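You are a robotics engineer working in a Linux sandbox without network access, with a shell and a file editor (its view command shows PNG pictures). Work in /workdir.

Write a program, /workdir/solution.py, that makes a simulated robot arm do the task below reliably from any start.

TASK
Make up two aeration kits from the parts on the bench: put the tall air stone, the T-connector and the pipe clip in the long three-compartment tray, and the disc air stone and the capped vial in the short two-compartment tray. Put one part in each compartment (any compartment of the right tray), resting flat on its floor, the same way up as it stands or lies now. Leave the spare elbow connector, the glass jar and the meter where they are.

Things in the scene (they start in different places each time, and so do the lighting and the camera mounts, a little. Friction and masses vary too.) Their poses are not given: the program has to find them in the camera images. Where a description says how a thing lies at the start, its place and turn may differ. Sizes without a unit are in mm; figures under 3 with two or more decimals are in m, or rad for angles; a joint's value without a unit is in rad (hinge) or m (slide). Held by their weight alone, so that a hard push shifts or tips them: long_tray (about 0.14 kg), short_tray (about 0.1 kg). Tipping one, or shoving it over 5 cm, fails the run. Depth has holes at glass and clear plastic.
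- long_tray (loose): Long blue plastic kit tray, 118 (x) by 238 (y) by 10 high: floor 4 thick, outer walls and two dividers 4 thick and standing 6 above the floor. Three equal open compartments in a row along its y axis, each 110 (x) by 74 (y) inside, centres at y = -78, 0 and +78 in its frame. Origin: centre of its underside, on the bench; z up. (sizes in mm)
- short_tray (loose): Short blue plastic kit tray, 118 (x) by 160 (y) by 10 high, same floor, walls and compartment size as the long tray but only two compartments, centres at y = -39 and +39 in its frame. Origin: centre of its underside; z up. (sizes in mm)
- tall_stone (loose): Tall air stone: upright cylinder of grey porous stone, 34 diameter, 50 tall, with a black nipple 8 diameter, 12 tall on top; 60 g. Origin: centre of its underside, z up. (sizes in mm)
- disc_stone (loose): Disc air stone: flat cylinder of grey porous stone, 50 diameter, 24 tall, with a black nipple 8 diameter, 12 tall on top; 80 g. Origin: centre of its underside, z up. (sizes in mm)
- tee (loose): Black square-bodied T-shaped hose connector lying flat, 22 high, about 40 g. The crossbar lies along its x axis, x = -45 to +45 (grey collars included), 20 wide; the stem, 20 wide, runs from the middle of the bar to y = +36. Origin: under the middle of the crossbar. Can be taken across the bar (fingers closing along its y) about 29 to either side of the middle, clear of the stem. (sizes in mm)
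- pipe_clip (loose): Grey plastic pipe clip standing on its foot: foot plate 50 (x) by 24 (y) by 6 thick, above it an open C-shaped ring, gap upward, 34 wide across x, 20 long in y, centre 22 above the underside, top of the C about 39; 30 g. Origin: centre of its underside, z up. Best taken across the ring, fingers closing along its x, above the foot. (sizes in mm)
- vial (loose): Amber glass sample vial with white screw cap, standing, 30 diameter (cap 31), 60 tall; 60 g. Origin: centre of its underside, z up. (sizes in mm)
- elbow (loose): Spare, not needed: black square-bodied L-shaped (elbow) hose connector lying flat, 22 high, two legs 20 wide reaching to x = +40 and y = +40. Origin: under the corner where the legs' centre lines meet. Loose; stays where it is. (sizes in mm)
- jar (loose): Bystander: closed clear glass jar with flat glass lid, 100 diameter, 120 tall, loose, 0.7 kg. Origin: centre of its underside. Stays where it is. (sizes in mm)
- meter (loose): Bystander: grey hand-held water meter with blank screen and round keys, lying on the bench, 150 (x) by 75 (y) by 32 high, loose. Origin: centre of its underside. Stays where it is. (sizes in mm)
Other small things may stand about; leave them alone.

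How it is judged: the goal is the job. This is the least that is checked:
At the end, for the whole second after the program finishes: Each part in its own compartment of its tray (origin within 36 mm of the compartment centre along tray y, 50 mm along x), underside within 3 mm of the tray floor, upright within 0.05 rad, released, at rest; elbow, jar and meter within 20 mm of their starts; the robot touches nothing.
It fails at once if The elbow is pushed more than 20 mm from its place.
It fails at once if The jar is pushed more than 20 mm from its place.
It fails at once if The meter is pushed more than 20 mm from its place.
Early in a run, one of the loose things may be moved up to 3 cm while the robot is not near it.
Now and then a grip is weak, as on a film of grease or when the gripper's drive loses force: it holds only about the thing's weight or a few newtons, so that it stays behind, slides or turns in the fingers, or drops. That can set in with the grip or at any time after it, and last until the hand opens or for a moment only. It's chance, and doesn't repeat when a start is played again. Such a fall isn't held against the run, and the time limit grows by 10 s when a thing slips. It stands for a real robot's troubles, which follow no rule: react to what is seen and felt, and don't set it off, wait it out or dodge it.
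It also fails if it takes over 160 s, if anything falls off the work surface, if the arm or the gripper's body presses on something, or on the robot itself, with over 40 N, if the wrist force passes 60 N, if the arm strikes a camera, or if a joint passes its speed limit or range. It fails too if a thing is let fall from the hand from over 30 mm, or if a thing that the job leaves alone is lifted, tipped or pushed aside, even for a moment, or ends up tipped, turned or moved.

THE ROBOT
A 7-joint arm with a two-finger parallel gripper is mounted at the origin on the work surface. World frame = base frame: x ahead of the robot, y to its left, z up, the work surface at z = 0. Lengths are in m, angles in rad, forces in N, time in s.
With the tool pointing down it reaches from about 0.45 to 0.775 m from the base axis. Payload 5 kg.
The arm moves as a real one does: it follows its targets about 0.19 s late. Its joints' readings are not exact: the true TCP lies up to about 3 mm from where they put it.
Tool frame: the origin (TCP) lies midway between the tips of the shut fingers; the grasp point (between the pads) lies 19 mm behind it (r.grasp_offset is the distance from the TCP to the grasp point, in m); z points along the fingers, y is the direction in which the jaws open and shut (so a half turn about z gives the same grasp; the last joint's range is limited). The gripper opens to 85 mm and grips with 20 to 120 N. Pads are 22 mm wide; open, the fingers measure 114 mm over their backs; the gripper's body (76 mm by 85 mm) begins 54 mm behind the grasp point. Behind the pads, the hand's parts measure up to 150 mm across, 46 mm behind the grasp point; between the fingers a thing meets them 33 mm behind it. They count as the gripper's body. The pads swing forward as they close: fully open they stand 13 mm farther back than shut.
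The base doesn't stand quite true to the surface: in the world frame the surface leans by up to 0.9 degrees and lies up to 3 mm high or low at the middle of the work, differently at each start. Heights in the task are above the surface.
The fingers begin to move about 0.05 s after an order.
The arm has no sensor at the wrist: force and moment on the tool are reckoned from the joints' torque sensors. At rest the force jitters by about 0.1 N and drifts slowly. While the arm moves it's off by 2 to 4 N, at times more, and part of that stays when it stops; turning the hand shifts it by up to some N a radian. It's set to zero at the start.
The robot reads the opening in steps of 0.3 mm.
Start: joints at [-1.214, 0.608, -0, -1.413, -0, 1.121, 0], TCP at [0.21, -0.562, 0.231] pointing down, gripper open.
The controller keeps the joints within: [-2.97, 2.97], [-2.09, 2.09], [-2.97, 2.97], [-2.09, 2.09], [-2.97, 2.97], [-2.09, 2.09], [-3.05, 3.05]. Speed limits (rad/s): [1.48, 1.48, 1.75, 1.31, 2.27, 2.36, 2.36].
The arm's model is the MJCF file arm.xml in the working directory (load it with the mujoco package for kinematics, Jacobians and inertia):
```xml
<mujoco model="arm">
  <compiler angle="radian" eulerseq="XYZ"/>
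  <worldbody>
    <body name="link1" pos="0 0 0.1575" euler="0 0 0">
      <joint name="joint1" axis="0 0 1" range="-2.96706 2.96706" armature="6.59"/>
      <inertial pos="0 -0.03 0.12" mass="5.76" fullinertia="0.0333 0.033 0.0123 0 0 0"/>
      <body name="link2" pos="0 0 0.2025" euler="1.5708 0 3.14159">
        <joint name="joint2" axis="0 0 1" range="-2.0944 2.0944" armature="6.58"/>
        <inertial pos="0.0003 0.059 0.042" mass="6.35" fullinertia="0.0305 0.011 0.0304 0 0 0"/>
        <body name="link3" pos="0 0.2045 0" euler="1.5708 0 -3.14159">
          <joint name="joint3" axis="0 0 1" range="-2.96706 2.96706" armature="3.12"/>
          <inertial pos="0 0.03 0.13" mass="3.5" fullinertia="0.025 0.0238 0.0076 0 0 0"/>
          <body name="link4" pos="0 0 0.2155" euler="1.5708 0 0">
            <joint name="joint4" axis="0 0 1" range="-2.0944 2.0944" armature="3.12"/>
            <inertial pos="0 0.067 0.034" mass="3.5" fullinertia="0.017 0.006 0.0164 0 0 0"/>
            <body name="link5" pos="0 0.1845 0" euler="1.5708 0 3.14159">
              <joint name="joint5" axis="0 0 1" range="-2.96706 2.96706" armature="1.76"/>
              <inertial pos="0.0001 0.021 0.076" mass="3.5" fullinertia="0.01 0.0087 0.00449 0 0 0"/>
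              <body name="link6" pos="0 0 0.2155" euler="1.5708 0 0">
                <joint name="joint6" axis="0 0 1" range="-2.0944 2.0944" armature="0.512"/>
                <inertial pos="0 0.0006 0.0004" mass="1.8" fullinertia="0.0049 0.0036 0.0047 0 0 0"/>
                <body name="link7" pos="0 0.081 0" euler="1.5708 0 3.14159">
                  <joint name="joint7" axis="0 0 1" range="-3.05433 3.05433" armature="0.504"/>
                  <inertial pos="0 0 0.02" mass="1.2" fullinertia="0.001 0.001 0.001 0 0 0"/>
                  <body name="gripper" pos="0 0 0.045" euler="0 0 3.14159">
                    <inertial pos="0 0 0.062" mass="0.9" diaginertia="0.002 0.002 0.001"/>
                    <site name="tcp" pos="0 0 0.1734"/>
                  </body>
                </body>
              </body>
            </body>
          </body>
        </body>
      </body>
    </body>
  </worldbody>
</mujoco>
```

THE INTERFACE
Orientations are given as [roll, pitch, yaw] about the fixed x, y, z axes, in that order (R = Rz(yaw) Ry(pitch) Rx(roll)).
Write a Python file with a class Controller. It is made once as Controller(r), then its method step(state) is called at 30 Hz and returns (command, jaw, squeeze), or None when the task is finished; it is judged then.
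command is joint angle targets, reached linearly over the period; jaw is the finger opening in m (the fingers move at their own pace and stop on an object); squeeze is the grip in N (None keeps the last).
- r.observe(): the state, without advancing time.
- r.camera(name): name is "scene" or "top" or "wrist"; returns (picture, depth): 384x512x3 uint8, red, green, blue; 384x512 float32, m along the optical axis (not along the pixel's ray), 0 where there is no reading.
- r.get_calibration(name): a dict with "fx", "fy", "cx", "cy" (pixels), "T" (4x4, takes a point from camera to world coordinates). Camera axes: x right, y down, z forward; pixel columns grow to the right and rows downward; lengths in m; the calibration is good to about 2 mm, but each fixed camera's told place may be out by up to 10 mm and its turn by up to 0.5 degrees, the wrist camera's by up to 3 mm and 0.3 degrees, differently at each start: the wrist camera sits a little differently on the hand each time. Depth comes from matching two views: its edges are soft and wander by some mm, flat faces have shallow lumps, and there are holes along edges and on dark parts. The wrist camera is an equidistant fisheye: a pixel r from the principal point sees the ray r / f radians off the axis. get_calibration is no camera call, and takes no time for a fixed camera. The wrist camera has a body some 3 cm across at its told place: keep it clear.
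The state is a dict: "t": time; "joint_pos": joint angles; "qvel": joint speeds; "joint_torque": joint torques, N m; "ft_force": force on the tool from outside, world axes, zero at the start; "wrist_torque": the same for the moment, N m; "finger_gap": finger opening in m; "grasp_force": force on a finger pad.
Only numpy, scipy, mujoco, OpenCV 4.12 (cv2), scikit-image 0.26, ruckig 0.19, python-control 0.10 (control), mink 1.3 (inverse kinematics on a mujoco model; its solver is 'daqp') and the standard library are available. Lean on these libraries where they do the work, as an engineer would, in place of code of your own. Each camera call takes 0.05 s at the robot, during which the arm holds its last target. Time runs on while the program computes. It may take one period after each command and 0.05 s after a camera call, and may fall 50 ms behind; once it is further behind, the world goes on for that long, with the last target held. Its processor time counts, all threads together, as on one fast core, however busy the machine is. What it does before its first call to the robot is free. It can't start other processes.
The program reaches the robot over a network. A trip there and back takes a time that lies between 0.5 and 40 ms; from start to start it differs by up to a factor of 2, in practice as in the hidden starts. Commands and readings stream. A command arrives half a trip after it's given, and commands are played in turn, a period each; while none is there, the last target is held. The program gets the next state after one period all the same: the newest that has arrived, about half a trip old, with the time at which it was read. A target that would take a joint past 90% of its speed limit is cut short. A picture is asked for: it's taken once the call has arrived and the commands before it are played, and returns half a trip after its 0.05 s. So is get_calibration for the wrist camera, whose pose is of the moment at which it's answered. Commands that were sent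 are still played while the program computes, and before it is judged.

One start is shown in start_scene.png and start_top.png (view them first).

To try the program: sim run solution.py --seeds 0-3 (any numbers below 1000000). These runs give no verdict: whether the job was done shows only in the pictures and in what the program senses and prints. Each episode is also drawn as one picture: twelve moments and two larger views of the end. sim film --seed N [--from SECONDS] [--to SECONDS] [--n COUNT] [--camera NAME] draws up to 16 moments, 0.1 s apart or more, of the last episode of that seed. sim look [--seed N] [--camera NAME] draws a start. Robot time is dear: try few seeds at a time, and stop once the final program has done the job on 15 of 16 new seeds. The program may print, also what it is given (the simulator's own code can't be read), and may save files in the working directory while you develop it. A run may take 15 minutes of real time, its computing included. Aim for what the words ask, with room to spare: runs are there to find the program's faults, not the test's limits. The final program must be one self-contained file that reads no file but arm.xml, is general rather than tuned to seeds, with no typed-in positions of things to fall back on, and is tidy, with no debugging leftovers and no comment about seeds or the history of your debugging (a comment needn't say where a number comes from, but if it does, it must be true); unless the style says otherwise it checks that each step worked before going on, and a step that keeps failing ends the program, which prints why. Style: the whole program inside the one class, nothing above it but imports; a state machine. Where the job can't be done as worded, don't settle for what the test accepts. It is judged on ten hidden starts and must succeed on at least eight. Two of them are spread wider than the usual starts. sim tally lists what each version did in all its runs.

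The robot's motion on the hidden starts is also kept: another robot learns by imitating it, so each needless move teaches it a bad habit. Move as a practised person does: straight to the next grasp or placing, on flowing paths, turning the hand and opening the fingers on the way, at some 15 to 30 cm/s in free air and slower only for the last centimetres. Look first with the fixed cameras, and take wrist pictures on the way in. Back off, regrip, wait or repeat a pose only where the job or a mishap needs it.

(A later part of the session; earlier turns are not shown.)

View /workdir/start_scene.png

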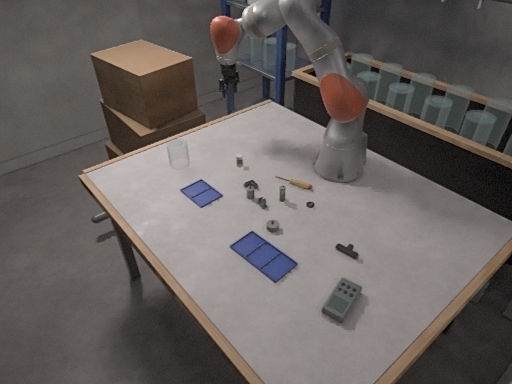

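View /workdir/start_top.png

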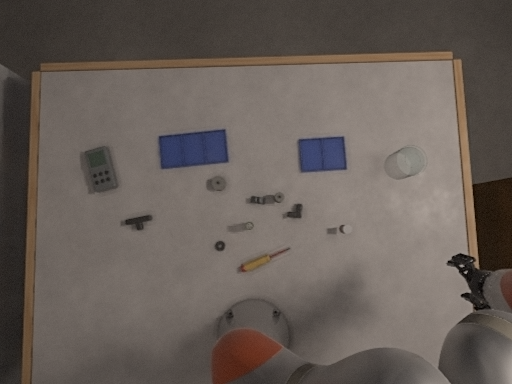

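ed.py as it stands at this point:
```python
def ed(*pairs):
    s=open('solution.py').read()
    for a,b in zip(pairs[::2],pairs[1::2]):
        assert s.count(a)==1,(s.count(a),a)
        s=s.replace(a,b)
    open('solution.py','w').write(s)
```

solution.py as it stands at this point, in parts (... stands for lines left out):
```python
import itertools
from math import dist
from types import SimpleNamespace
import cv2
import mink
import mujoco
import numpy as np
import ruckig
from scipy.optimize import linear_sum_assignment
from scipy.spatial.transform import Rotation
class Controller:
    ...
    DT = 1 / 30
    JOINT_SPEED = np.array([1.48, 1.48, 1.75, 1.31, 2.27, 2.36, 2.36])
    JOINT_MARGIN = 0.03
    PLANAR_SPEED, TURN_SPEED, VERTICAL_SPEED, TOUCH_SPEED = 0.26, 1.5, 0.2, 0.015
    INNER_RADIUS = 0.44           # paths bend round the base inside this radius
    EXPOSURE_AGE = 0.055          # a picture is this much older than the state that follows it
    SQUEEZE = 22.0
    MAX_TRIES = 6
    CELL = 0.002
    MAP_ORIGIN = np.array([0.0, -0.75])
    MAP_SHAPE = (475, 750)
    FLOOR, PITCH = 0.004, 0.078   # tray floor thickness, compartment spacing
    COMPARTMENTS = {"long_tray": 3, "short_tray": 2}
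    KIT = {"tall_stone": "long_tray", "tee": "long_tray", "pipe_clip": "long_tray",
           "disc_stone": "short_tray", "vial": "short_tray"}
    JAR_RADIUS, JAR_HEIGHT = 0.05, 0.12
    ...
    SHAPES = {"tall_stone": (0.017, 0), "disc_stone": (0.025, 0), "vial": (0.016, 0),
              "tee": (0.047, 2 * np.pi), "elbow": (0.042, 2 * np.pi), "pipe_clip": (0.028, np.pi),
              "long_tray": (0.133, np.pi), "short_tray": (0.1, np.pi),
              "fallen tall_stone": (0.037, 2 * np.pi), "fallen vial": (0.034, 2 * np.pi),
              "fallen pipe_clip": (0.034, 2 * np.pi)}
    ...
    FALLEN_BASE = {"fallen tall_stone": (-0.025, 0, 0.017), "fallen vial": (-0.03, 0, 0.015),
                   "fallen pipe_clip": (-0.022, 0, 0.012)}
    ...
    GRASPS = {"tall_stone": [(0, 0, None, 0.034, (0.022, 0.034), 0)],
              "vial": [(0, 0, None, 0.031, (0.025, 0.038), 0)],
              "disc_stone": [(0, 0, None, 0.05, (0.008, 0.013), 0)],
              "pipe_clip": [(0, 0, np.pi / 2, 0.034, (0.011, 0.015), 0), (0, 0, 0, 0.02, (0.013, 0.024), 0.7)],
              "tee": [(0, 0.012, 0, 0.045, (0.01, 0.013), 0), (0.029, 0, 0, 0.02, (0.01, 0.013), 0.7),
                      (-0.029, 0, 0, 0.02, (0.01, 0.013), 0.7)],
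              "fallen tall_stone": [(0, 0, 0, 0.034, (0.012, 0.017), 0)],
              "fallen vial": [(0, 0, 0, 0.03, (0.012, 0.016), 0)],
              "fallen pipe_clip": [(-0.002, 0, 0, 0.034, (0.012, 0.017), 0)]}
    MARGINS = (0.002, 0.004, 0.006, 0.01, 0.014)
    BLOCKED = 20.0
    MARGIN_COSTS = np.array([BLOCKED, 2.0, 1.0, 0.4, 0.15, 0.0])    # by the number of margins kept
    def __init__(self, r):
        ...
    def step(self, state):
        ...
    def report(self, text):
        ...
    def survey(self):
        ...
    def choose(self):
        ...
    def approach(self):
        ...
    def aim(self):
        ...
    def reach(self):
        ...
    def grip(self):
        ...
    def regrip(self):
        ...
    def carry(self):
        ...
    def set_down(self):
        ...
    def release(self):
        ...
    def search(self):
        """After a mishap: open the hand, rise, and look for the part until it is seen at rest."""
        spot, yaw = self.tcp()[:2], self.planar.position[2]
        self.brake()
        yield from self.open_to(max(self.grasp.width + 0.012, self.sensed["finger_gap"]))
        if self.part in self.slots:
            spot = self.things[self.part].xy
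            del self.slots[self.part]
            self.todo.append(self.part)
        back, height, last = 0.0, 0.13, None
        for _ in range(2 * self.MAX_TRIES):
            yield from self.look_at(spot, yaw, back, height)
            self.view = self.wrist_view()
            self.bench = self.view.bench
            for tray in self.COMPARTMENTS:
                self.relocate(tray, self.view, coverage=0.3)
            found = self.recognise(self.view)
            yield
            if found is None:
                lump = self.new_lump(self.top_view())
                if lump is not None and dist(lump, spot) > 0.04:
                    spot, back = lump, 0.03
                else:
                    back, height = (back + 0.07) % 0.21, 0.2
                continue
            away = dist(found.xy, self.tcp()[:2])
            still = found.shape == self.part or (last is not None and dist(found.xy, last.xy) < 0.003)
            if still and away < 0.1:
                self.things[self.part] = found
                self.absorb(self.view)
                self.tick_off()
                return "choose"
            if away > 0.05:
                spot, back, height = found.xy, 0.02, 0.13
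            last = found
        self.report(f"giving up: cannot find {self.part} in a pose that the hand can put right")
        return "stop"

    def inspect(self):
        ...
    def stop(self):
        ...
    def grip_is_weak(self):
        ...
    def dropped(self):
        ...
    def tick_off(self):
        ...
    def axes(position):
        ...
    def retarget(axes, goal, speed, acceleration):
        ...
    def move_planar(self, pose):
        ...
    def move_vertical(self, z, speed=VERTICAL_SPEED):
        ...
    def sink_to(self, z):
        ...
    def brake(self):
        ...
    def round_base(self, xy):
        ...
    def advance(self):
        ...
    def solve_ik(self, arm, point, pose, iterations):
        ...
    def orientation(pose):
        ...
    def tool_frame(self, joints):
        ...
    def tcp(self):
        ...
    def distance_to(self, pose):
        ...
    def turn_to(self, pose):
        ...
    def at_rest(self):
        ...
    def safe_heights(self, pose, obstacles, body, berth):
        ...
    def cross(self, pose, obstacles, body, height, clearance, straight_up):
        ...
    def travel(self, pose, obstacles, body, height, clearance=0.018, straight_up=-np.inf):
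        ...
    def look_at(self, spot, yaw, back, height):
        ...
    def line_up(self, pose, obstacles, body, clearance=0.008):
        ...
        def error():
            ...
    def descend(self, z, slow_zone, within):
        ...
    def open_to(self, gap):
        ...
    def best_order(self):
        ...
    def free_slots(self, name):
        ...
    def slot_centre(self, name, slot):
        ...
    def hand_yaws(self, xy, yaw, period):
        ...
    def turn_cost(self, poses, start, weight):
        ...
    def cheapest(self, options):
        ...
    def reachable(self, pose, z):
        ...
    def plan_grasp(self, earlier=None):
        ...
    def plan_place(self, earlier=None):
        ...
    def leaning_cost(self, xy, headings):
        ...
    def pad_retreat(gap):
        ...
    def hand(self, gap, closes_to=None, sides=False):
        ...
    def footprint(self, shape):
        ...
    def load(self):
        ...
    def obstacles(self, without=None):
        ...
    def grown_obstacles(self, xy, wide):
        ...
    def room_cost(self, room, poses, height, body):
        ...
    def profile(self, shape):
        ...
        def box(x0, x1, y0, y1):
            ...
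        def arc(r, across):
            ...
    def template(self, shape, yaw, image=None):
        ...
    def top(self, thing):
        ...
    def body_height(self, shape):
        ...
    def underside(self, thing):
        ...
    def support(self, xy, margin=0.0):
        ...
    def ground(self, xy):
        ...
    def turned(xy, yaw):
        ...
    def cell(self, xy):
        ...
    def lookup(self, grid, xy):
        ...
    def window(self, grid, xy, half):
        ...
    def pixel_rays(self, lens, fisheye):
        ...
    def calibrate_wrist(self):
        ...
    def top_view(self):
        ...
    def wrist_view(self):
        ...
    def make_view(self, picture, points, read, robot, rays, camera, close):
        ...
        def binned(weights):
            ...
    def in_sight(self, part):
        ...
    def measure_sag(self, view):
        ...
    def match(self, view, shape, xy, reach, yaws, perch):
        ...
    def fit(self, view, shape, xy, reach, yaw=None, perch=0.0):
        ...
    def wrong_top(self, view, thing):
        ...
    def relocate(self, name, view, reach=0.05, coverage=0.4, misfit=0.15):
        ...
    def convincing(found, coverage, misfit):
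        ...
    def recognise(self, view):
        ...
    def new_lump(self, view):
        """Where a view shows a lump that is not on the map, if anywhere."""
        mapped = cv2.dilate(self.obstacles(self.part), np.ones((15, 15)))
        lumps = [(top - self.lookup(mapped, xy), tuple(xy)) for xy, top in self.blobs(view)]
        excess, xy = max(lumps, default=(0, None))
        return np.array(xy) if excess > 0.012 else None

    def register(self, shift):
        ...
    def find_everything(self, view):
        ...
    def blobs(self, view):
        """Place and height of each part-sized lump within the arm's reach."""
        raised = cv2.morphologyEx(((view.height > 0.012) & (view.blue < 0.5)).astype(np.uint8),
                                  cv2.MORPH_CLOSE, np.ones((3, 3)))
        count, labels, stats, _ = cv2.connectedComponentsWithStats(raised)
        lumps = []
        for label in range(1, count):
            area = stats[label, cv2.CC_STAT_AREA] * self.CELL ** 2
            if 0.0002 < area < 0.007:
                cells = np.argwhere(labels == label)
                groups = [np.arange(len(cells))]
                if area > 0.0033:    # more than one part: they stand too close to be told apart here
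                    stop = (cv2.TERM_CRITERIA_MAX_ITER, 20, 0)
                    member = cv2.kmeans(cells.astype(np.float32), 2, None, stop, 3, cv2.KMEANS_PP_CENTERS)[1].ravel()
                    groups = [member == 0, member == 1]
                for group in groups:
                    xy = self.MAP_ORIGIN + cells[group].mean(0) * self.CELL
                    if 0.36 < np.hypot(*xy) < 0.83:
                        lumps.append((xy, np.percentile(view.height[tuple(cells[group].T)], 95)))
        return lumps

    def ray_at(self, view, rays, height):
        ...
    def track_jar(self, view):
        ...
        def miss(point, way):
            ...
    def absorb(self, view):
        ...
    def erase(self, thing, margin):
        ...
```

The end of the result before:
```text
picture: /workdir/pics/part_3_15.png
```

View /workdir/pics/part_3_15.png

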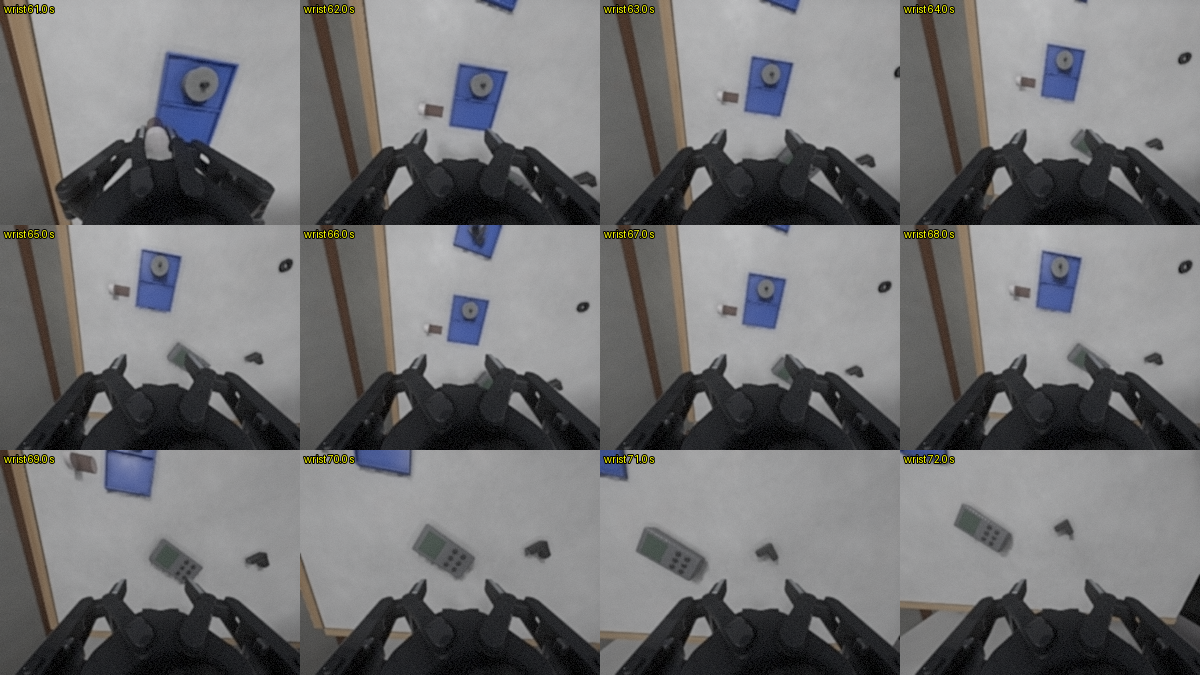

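```bash
cd /workdir; python - <<'E'
from ed import ed
ed('''        lumps = [(top - self.lookup(mapped, xy), tuple(xy)) for xy, top in self.blobs(view)]
''','''        lumps = [(top - self.lookup(mapped, xy), tuple(xy)) for xy, top in self.blobs(view)
                 if top < 0.075 and self.window(view.known, xy, 20).mean() > 0.65]
''','''            away = dist(found.xy, self.tcp()[:2])
''','''            if not 0.42 < np.hypot(*found.xy) < 0.8:
                self.report(f"giving up: {self.part} has landed out of reach")
                return "stop"
            away = dist(found.xy, self.tcp()[:2])
''','if 0.36 < np.hypot(*xy) < 0.83:','if 0.36 < np.hypot(*xy) < 0.87:',"lump within the arm's reach","lump in or near the arm's reach")
E
sed -n 1,620p solution.py; awk 'length>120' solution.py | wc -l; python -m pyflakes solution.py
```

```text
import itertools
from math import dist
from types import SimpleNamespace

import cv2
import mink
import mujoco
import numpy as np
import ruckig
from scipy.optimize import linear_sum_assignment
from scipy.spatial.transform import Rotation


class Controller:
    """Puts five parts into two kit trays.

    Each state is a generator that yields once per control period and returns the name of the next:

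        survey -> choose -> approach -> aim -> reach -> grip -> carry -> set_down -> release
               -> choose -> ... -> inspect

    A mishap leads to regrip or to search; a step that keeps failing leads to stop.
    Pictures are turned into height maps over the bench, in which things are found by matching
    their known shapes. A hand pose is (x, y, yaw, tilt), with the height z kept apart.
    """

    DT = 1 / 30
    JOINT_SPEED = np.array([1.48, 1.48, 1.75, 1.31, 2.27, 2.36, 2.36])
    JOINT_MARGIN = 0.03
    PLANAR_SPEED, TURN_SPEED, VERTICAL_SPEED, TOUCH_SPEED = 0.26, 1.5, 0.2, 0.015
    INNER_RADIUS = 0.44           # paths bend round the base inside this radius
    EXPOSURE_AGE = 0.055          # a picture is this much older than the state that follows it
    SQUEEZE = 22.0
    MAX_TRIES = 6

    CELL = 0.002
    MAP_ORIGIN = np.array([0.0, -0.75])
    MAP_SHAPE = (475, 750)

    FLOOR, PITCH = 0.004, 0.078   # tray floor thickness, compartment spacing
    COMPARTMENTS = {"long_tray": 3, "short_tray": 2}
    KIT = {"tall_stone": "long_tray", "tee": "long_tray", "pipe_clip": "long_tray",
           "disc_stone": "short_tray", "vial": "short_tray"}
    JAR_RADIUS, JAR_HEIGHT = 0.05, 0.12

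    # Radius of the footprint, and the turn after which the shape repeats (0: round).
    SHAPES = {"tall_stone": (0.017, 0), "disc_stone": (0.025, 0), "vial": (0.016, 0),
              "tee": (0.047, 2 * np.pi), "elbow": (0.042, 2 * np.pi), "pipe_clip": (0.028, np.pi),
              "long_tray": (0.133, np.pi), "short_tray": (0.1, np.pi),
              "fallen tall_stone": (0.037, 2 * np.pi), "fallen vial": (0.034, 2 * np.pi),
              "fallen pipe_clip": (0.034, 2 * np.pi)}
    # A fallen part has its top towards +x of its shape. The centre of its underside is here:
    FALLEN_BASE = {"fallen tall_stone": (-0.025, 0, 0.017), "fallen vial": (-0.03, 0, 0.015),
                   "fallen pipe_clip": (-0.022, 0, 0.012)}
    # Grasps in the shape's frame: x, y, hand yaw (None: any), width, fingertip heights, extra cost.
    GRASPS = {"tall_stone": [(0, 0, None, 0.034, (0.022, 0.034), 0)],
              "vial": [(0, 0, None, 0.031, (0.025, 0.038), 0)],
              "disc_stone": [(0, 0, None, 0.05, (0.008, 0.013), 0)],
              "pipe_clip": [(0, 0, np.pi / 2, 0.034, (0.011, 0.015), 0), (0, 0, 0, 0.02, (0.013, 0.024), 0.7)],
              "tee": [(0, 0.012, 0, 0.045, (0.01, 0.013), 0), (0.029, 0, 0, 0.02, (0.01, 0.013), 0.7),
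                      (-0.029, 0, 0, 0.02, (0.01, 0.013), 0.7)],
              "fallen tall_stone": [(0, 0, 0, 0.034, (0.012, 0.017), 0)],
              "fallen vial": [(0, 0, 0, 0.03, (0.012, 0.016), 0)],
              "fallen pipe_clip": [(-0.002, 0, 0, 0.034, (0.012, 0.017), 0)]}
    MARGINS = (0.002, 0.004, 0.006, 0.01, 0.014)
    BLOCKED = 20.0
    MARGIN_COSTS = np.array([BLOCKED, 2.0, 1.0, 0.4, 0.15, 0.0])    # by the number of margins kept

    def __init__(self, r):
        cv2.setNumThreads(1)
        self.r = r
        self.model = mujoco.MjModel.from_xml_path("arm.xml")
        self.model.jnt_range[:] += [self.JOINT_MARGIN, -self.JOINT_MARGIN]
        self.data = mujoco.MjData(self.model)
        self.arm = mink.Configuration(self.model)
        self.tool_task = mink.FrameTask("tcp", "site", position_cost=1.0, orientation_cost=0.3)
        self.elbow_task = mink.PostureTask(self.model, cost=[0, 0, 0.01, 0, 0, 0, 0])
        self.elbow_task.set_target(np.zeros(7))
        self.limits = [mink.ConfigurationLimit(self.model)]
        self.profiles = {shape: self.profile(shape) for shape in self.SHAPES}

        self.things = {}
        self.todo = list(self.KIT)
        self.slots = {}
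        self.tries = dict.fromkeys(self.KIT, 0)
        self.clutter = np.zeros(self.MAP_SHAPE, np.float32)
        self.jar = None
        self.top_error = None
        self.bench = np.zeros(3)
        self.jaw = 0.085
        self.part = self.grasp = self.place = self.view = None
        self.intended = {}
        self.sag, self.loosened = 0.0, False

        self.sensed = r.observe()
        self.arm.update(self.sensed["joint_pos"])
        tool = self.tool_frame(self.sensed["joint_pos"])
        self.planar = self.axes([tool[0, 3], tool[1, 3], np.arctan2(tool[1, 0], tool[0, 0]), 0.0])
        self.vertical = self.axes([tool[2, 3]])
        self.inner = self.INNER_RADIUS
        self.pace = 1.0
        self.started = False
        self.state = self.survey()

    def step(self, state):
        self.sensed = state
        while True:
            try:
                next(self.state)
                return self.advance(), self.jaw, self.SQUEEZE
            except StopIteration as end:
                if end.value is None:
                    return None
                self.state = getattr(self, end.value)()

    def report(self, text):
        print(f"{self.sensed['t']:6.2f} s  {text}")

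    # ------------------------------------------------------------------ states

    def survey(self):
        """Find everything with the top camera."""
        self.calibrate_wrist()
        for _ in range(self.MAX_TRIES):
            view = self.top_view()
            missing = self.find_everything(view)
            if not missing:
                self.bench = self.wrist_view().bench
                yield
                return "choose"
            yield
        self.report(f"giving up: cannot find {', '.join(missing)}")

    def choose(self):
        """Pick the next part that the hand has room to take. One that has had a mishap comes first."""
        if not self.todo:
            return "inspect"
        order = sorted(self.best_order(), key=lambda name: name != self.part)
        for self.part in [*order, order[0]]:    # if all seem blocked, have a closer look at the first
            self.grasp = self.plan_grasp()
            yield
            if self.grasp.cost < self.BLOCKED:
                break
        self.tries[self.part] += 1
        if self.tries[self.part] <= self.MAX_TRIES:
            return "approach"
        self.report(f"giving up: {self.part} failed {self.MAX_TRIES} times")
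        return "stop"

    def approach(self):
        """Move in over the part until the wrist camera has it in sight."""
        part, tilted = self.things[self.part], self.grasp.pose[3] != 0
        if tilted and self.grasp.cost >= self.BLOCKED:
            self.report(f"no room to grasp {self.part}")
            return "choose"
        self.jaw = self.grasp.opening
        body = self.hand(self.jaw, sides=tilted or self.planar.position[3] != 0)
        for _ in self.travel(self.grasp.pose, self.obstacles(), body, self.top(part) + 0.075):
            # A tilted hand has a poor view, and comes straight from a search.
            if self.started and tilted and self.planar.left < 0.1:
                return "reach"
            if self.started and not tilted and self.in_sight(part):
                return "aim"
            yield

    def aim(self):
        """Correct the grasp from a wrist picture, taken on the move."""
        expected, first = self.things[self.part].xy, self.top_error is None
        self.view = self.wrist_view()
        self.bench = self.view.bench
        yield
        if not self.relocate(self.part, self.view, misfit=0.16 if self.tries[self.part] == 1 else 0.28):
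            self.report(f"{self.part} is not where it was")
            return "search"
        if first:
            self.register(self.things[self.part].xy - expected)
        yield
        self.absorb(self.view)
        self.grasp = self.plan_grasp(self.grasp)
        if self.grasp.cost >= self.BLOCKED:
            self.report(f"no room to grasp {self.part}")
            return "choose"
        yield
        self.jaw = self.grasp.opening
        yield from self.line_up(self.grasp.pose, self.obstacles(), self.hand(self.jaw))
        if not first:
            return "reach"
        # This early a thing may still be moved until the hand is near, so look once more from close by.
        top = self.top(self.things[self.part])
        self.sink_to(top + 0.012)
        while self.tcp()[2] > top + 0.05:
            yield
        return "aim"

    def reach(self):
        """Bring the fingers down round the part."""
        if (yield from self.descend(self.grasp.z, 0.0, 0.002)):
            self.report(f"the fingers met something on the way to {self.part}")
            return "search"
        return "grip"

    def grip(self):
        """Close on the part, and meanwhile update the other things in the last picture."""
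        self.jaw = 0.0
        others = [name for name in self.things if name != self.part and name not in self.slots]
        deadline, last_gap = self.sensed["t"] + 0.9, np.inf
        while self.sensed["t"] < deadline:
            gap = self.sensed["finger_gap"]
            if gap < self.grasp.width - 0.008 or (not self.grip_is_weak() and last_gap - gap < 0.0005):
                break
            last_gap = gap
            if others:
                self.relocate(others.pop(), self.view, coverage=0.7)
            yield
        self.grasp.gap = self.sensed["finger_gap"]
        if abs(self.grasp.gap - self.grasp.width) > 0.006:
            self.report(f"missed {self.part}: the fingers closed to {self.grasp.gap * 1000:.0f} mm")
            return "search"
        return "carry"

    def regrip(self):
        """The grip gave way as the lift began: let go, come down again and take a fresh hold."""
        self.report(f"the grip on {self.part} is weak")
        self.tries[self.part] += 1
        self.move_planar(self.grasp.pose)
        self.retarget(self.vertical, [self.grasp.z], [self.VERTICAL_SPEED], [2.0])
        yield from self.open_to(self.grasp.opening)
        while self.vertical.left > 0:
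            yield
        return "reach"

    def carry(self):
        """Take the part to its compartment, correcting the place from a wrist picture."""
        self.place = self.plan_place()
        if self.place.cost >= self.BLOCKED:
            self.report(f"giving up: no room to set {self.part} down")
            return "stop"
        yield
        part, tray = self.things[self.part], self.KIT[self.part]
        height = max(self.grasp.z, self.place.z - self.FLOOR) + 0.05
        top = self.ground(part.xy) + self.body_height(part.shape)    # fingers that slip off must not tip it
        weak = 0
        for _ in self.travel(self.place.pose, self.obstacles(self.part), self.load(), height, 0.025, top):
            if self.dropped():
                return "search"
            weak = weak + 1 if self.grip_is_weak() else 0
            if weak >= 3 and self.tcp()[2] < self.grasp.z + 0.004 and self.tries[self.part] < self.MAX_TRIES:
                return "regrip"
            if self.distance_to(self.place.pose) < 0.05 and self.turn_to(self.place.pose) < 0.4 and self.started:
                break
            yield
        view = self.wrist_view()
        self.bench = view.bench
        self.sag, self.loosened = self.measure_sag(view), False
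        yield
        if not self.relocate(tray, view, coverage=0.12):
            self.report(f"{tray} is hidden; using its last known place")
        yield
        if self.dropped():
            return "search"
        self.absorb(view)
        self.place = self.plan_place(self.place)
        yield
        if self.place.cost >= self.BLOCKED and self.tries[self.part] < self.MAX_TRIES:
            self.tries[self.part] += 1
            return "carry"
        yield from self.line_up(self.place.pose, self.obstacles(self.part), self.load(), 0.018 + self.sag)
        return "set_down"

    def set_down(self):
        """Lower the part onto the tray floor, slowly where it may touch."""
        slow_zone = 0.018 if self.place.pose[3] or self.things[self.part].perch else 0.012
        for _ in self.descend(self.place.z + max(self.sag - 0.001, 0.0005), slow_zone, 0.001):
            if self.dropped():
                return "search"
            if self.loosened and not self.grip_is_weak():    # it may have slid, and would then touch early
                self.sag, self.loosened = self.measure_sag(self.wrist_view()), False
                return "set_down"
            yield
        return "release"

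    def release(self):
        """Let go, rise, and check on the way up that the part stands in its compartment."""
        part = self.things[self.part]
        part.shape, part.xy, part.yaw, part.perch = self.place.shape, self.place.xy, self.place.yaw, 0.0
        yield from self.open_to(self.place.opening)
        if part.shape in self.FALLEN_BASE or self.place.pose[3] != 0:
            return "search"
        top = self.top(part)
        self.move_vertical(max(top + 0.045, 0.1))
        while self.vertical.position[0] < top + 0.01:
            yield
        view = self.wrist_view()
        yield
        if not self.relocate(self.part, view, reach=0.02, misfit=0.22) or not self.tick_off():
            self.report(f"{self.part} is not standing where it was put")
            return "search"
        yield
        return "choose"

    def search(self):
        """After a mishap: open the hand, rise, and look for the part until it is seen at rest."""
        spot, yaw = self.tcp()[:2], self.planar.position[2]
        self.brake()
        yield from self.open_to(max(self.grasp.width + 0.012, self.sensed["finger_gap"]))
        if self.part in self.slots:
            spot = self.things[self.part].xy
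            del self.slots[self.part]
            self.todo.append(self.part)
        back, height, last = 0.0, 0.13, None
        for _ in range(2 * self.MAX_TRIES):
            yield from self.look_at(spot, yaw, back, height)
            self.view = self.wrist_view()
            self.bench = self.view.bench
            for tray in self.COMPARTMENTS:
                self.relocate(tray, self.view, coverage=0.3)
            found = self.recognise(self.view)
            yield
            if found is None:
                lump = self.new_lump(self.top_view())
                if lump is not None and dist(lump, spot) > 0.04:
                    spot, back = lump, 0.03
                else:
                    back, height = (back + 0.07) % 0.21, 0.2
                continue
            if not 0.42 < np.hypot(*found.xy) < 0.8:
                self.report(f"giving up: {self.part} has landed out of reach")
                return "stop"
            away = dist(found.xy, self.tcp()[:2])
            still = found.shape == self.part or (last is not None and dist(found.xy, last.xy) < 0.003)
            if still and away < 0.1:
                self.things[self.part] = found
                self.absorb(self.view)
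                self.tick_off()
                return "choose"
            if away > 0.05:
                spot, back, height = found.xy, 0.02, 0.13
            last = found
        self.report(f"giving up: cannot find {self.part} in a pose that the hand can put right")
        return "stop"

    def inspect(self):
        """A last look, with the cameras as they stand, at whether all parts are still in place."""
        while not self.at_rest():
            yield
        views = [self.wrist_view(), self.top_view()]
        for name in self.slots:
            part = self.things[name]
            seen = [view for view in views if self.window(view.known, part.xy, 12).mean() > 0.7]
            if seen and all(self.fit(view, name, part.xy, 0.016, part.yaw).misfit > 0.35 for view in seen):
                self.part = name
                self.tries[name] += 1
                if self.tries[name] > self.MAX_TRIES:
                    self.report(f"giving up: {name} does not stay in place")
                    return "stop"
                self.report(f"{name} has been disturbed")
                return "search"
        self.report("both kits are complete")

    def stop(self):
        self.brake()
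        while not self.at_rest():
            yield

    def grip_is_weak(self):
        return self.sensed["grasp_force"] < 0.6 * self.SQUEEZE

    def dropped(self):
        """Watch the grip on the way. Notes a spell of weakness, and tells whether the part is gone."""
        self.loosened |= self.grip_is_weak()
        if self.sensed["finger_gap"] > self.grasp.gap - 0.008:
            return False
        self.report(f"{self.part} slipped out of the hand")
        return True

    def tick_off(self):
        """Count the part as placed if it stands wholly on the floor of a free compartment of its tray."""
        part, tray = self.things[self.part], self.things[self.KIT[self.part]]
        outline = part.xy + self.turned(self.footprint(part.shape)[:, :2], part.yaw)
        for slot in self.free_slots(self.part):
            inside = np.abs(self.turned(outline - self.slot_centre(self.part, slot), -tray.yaw)) < [0.053, 0.035]
            if part.shape == self.part and inside.all():
                self.slots[self.part] = slot
                self.todo.remove(self.part)
                self.report(f"{self.part} placed")
                return True
        return False

    # ------------------------------------------------------------------ motion

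    @staticmethod
    def axes(position):
        """A group of coordinates that follow one jerk-limited trajectory."""
        rest = np.zeros(len(position))
        return SimpleNamespace(position=np.array(position), velocity=rest, acceleration=rest,
                               trajectory=None, clock=0.0, left=0.0)

    @staticmethod
    def retarget(axes, goal, speed, acceleration):
        """Send the axes smoothly to a new goal, or to a halt if there is none."""
        n = len(axes.position)
        task = ruckig.InputParameter(n)
        task.current_position, task.current_velocity = axes.position, axes.velocity
        task.current_acceleration = axes.acceleration
        task.max_acceleration, task.max_jerk = acceleration, 7 * np.array(acceleration)
        task.synchronization = ruckig.Synchronization.Phase
        if goal is None:
            task.control_interface = ruckig.ControlInterface.Velocity
        else:
            task.target_position, task.max_velocity = goal, speed
        axes.trajectory = ruckig.Trajectory(n)
        ruckig.Ruckig(n).calculate(task, axes.trajectory)
        axes.clock, axes.left = 0.0, axes.trajectory.duration

    def move_planar(self, pose):
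        way = np.abs(pose[:2] - self.planar.position[:2])
        share = np.maximum(way / (np.linalg.norm(way) + 1e-9), 0.5)
        self.inner = min(self.INNER_RADIUS, np.hypot(*pose[:2]), np.hypot(*self.round_base(self.planar.position[:2])))
        self.retarget(self.planar, pose, [*self.PLANAR_SPEED * share, self.TURN_SPEED, 0.8], [*0.9 * share, 5.0, 2.5])

    def move_vertical(self, z, speed=VERTICAL_SPEED):
        self.retarget(self.vertical, [z], [speed], [0.9])

    def sink_to(self, z):
        """Start down, paced so that a wrist picture has been read before the hand would have to wait."""
        self.move_vertical(z, np.clip((self.vertical.position[0] - z) / 0.65, 0.03, self.VERTICAL_SPEED))

    def brake(self):
        self.retarget(self.planar, None, None, [1.2, 1.2, 6.0, 3.0])
        self.retarget(self.vertical, None, None, [1.2])

    def round_base(self, xy):
        radius = np.linalg.norm(xy, axis=-1, keepdims=True)
        pushed = self.inner - 0.015 * np.tanh((self.inner - radius) / 0.015)
        return xy * np.where(radius < self.inner, pushed / radius, 1.0)

    def advance(self):
        """Joint targets for the next period. The pace drops when a joint nears its speed limit."""
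        for axes in (self.planar, self.vertical):
            if axes.left > 0:
                axes.clock = min(axes.clock + self.pace * self.DT, axes.trajectory.duration)
                axes.left = axes.trajectory.duration - axes.clock
                axes.position, axes.velocity, axes.acceleration = map(np.array, axes.trajectory.at_time(axes.clock))
        pose, before = self.planar.position, self.arm.q
        self.solve_ik(self.arm, [*self.round_base(pose[:2]), self.vertical.position[0]], pose, 2)
        share = np.max(np.abs(self.arm.q - before) / self.JOINT_SPEED) / self.DT
        self.pace = min(1.0, self.pace + 0.05, max(0.2, self.pace * 0.75 / (share + 1e-9)))
        return before + (self.arm.q - before) / max(1.0, share / 0.85)

    def solve_ik(self, arm, point, pose, iterations):
        turn = mink.SO3.from_matrix(self.orientation(pose))
        self.tool_task.set_target(mink.SE3.from_rotation_and_translation(turn, np.array(point)))
        for _ in range(iterations):
            arm.integrate_inplace(mink.solve_ik(arm, [self.tool_task, self.elbow_task], 1.0, "daqp",
                                                damping=1e-4, limits=self.limits), 1.0)

    @staticmethod
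    def orientation(pose):
        pose = np.asarray(pose)
        angles = np.stack([np.full_like(pose[..., 2], np.pi), pose[..., 3], pose[..., 2]], -1)
        return Rotation.from_euler("xyz", angles).as_matrix()

    def tool_frame(self, joints):
        self.data.qpos[:] = joints
        mujoco.mj_kinematics(self.model, self.data)
        frame = np.eye(4)
        frame[:3, :3], frame[:3, 3] = self.data.site("tcp").xmat.reshape(3, 3), self.data.site("tcp").xpos
        return frame

    def tcp(self):
        return self.tool_frame(self.sensed["joint_pos"])[:3, 3]

    def distance_to(self, pose):
        return np.linalg.norm(self.tcp()[:2] - pose[:2])

    def turn_to(self, pose):
        turn = self.orientation(pose).T @ self.tool_frame(self.sensed["joint_pos"])[:3, :3]
        return Rotation.from_matrix(turn).magnitude()

    def at_rest(self):
        return self.planar.left == self.vertical.left == 0 and np.abs(self.sensed["qvel"]).max() < 0.03

    def safe_heights(self, pose, obstacles, body, berth):
        """Way left, and the TCP height that just clears all within berth, at points along the path to a pose."""
        start = self.planar.position
        length = np.linalg.norm(pose[:2] - start[:2]) + 0.07 * np.abs(pose[2:] - start[2:]).sum()
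        share = np.linspace(0, 1, int(length / 0.012) + 2)
        path = start + share[:, None] * (pose - start)
        path[:, :2] = self.round_base(path[:, :2])
        grown = cv2.dilate(obstacles, np.ones((2 * round(berth / self.CELL) + 1,) * 2, np.uint8))
        points = body @ self.orientation(path).transpose(0, 2, 1)
        under = self.lookup(grown, points[..., :2] + path[:, None, :2])
        return length * (1 - share), (under - points[..., 2]).max(1) + self.ground(path)

    def cross(self, pose, obstacles, body, height, clearance, straight_up):
        """Rise and set off towards a pose, clear of the obstacles. Returns the height to come down to."""
        self.started = False
        way, safe = self.safe_heights(pose, obstacles, body, 0.012)
        wide = self.safe_heights(pose, obstacles, body, 0.036)[1].max()    # a thing may have been moved
        cruise = max(height, wide + clearance)
        lift_off = min(max(safe[way > way[0] - 0.04].max(), straight_up), cruise - 0.001)
        if self.vertical.position[0] + 0.2 * min(self.vertical.velocity[0], 0) < cruise:
            self.move_vertical(cruise)
        while self.vertical.position[0] < (max(wide, lift_off) if self.vertical.left > 0.55 else lift_off):
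            yield
        self.move_planar(pose)
        self.started = True
        if self.vertical.position[0] > cruise:
            glide = (self.vertical.position[0] - cruise) / max(self.planar.left - 0.2, 0.1)
            self.move_vertical(cruise, np.clip(glide, 0.03, self.VERTICAL_SPEED))
        while self.planar.left > 0.5:
            yield
        return safe[way < 0.06].max() + clearance

    def travel(self, pose, obstacles, body, height, clearance=0.018, straight_up=-np.inf):
        """Rise, cross and start down again in one arc. Runs until the caller leaves it."""
        self.sink_to((yield from self.cross(pose, obstacles, body, height, clearance, straight_up)))
        while True:
            yield

    def look_at(self, spot, yaw, back, height):
        """Bring the open hand to rest over a spot, drawn back so that the spot lies under the camera."""
        xy = spot - self.turned([back, 0], yaw)
        xy *= np.clip(np.hypot(*xy), self.INNER_RADIUS, 0.77) / np.hypot(*xy)
        yaws = self.hand_yaws(xy, yaw, np.pi)
        pose = np.array([*xy, yaws[np.argmin(np.abs(yaws - self.planar.position[2]))], 0.0])
        body = self.hand(0.085, sides=self.planar.position[3] != 0)
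        clear = self.ground(xy) + 0.075
        for _ in self.cross(pose, self.obstacles(self.part), body, self.ground(xy) + height, 0.018, clear):
            yield
        self.jaw = 0.085
        settled = self.sensed["t"] + 0.4
        while self.planar.left > 0 or self.vertical.left > 0 or self.sensed["t"] < settled:
            yield

    def line_up(self, pose, obstacles, body, clearance=0.008):
        """Correct the hand's place, staying clear of the obstacles until it is nearly right."""
        def error():
            return np.linalg.norm((pose - self.planar.position) * [1, 1, 0.04, 0.1])

        if error() > 0.006:
            safe = self.safe_heights(pose, obstacles, body, 0.01)[1].max() + clearance
            self.move_vertical(safe)
            while self.vertical.position[0] < safe - 0.004:
                yield
        self.move_planar(pose)
        deadline = self.sensed["t"] + 0.6
        while error() > 0.006 or (self.sensed["finger_gap"] < self.jaw - 0.006 and self.sensed["t"] < deadline):
            yield

    def descend(self, z, slow_zone, within):
        """Go down to z, at touching speed in the slow zone. Stops and returns True on meeting something."""
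        slow = z < self.vertical.position[0] < z + slow_zone and abs(self.vertical.velocity[0]) < 2 * self.TOUCH_SPEED
        if slow:
            self.move_vertical(z, self.TOUCH_SPEED)
        else:
            self.move_vertical(z + slow_zone)
        free, deadline = self.sensed["ft_force"][2], self.sensed["t"] + 5.0
        while self.tcp()[2] > z + within and self.sensed["t"] < deadline:
            push = self.sensed["ft_force"][2] - free
            if push > (6 if slow else 10):
                self.vertical = self.axes([self.tcp()[2] + 0.001])
                return True
            free += 0.03 * push
            if not slow and self.vertical.left < self.DT:
                self.move_vertical(z, self.TOUCH_SPEED)
                slow = True
            yield
        return False

    def open_to(self, gap):
        self.jaw = gap
        deadline = self.sensed["t"] + 1.0
        while self.sensed["finger_gap"] < gap - 0.004 and self.sensed["t"] < deadline:
            yield

    # ------------------------------------------------------------------ planning

    def best_order(self):
        """The parts still to do, by the length of the shortest tour that begins with each."""
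        free = {name: self.free_slots(name) for name in self.todo}
        where = {name: tuple(self.things[name].xy) for name in self.todo}
        centre = {(name, slot): tuple(self.slot_centre(name, slot)) for name in self.todo for slot in free[name]}
        best = {}
        for choice in itertools.product(*free.values()):
            slots = dict(zip(self.todo, choice))
            if len({(self.KIT[name], slot) for name, slot in slots.items()}) < len(slots):
                continue
            done = {**self.slots, **slots}
            # The knuckles stand out beyond the compartment while the tee is set down.
            crowded = "tee" in slots and abs(done["tee"] - done["tall_stone"]) == 1
            by_jar = "tee" in slots and self.jar is not None and dist(centre["tee", slots["tee"]], self.jar) < 0.15
            for order in itertools.permutations(self.todo):
                here, length = self.planar.position[:2].tolist(), 2.0 * by_jar
                for name in order:
                    goal = centre[name, slots[name]]
                    length += dist(here, where[name]) + dist(where[name], goal)
                    here = goal
                if crowded and "tall_stone" not in order[order.index("tee"):]:
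                    length += 1.0
                if length < best.get(order[0], (np.inf,))[0]:
                    best[order[0]] = length, slots[order[0]]
        self.intended = {name: slot for name, (_, slot) in best.items()}
        return sorted(best, key=best.get)

    def free_slots(self, name):
        taken = [slot for other, slot in self.slots.items() if self.KIT[other] == self.KIT[name]]
        return [slot for slot in range(self.COMPARTMENTS[self.KIT[name]]) if slot not in taken]

    def slot_centre(self, name, slot):
        tray = self.things[self.KIT[name]]
        along = (slot - (self.COMPARTMENTS[tray.shape] - 1) / 2) * self.PITCH
        return tray.xy + self.turned([0, along], tray.yaw)

    def hand_yaws(self, xy, yaw, period):
        """Yaws that differ from yaw by whole periods and lie well within the last joint's range."""
        bearing = np.arctan2(xy[1], xy[0])
        turns = (yaw - bearing) % period + np.arange(-2 * np.pi, np.pi, period)
        return bearing + turns[np.abs(turns) < 2.8]

2
```

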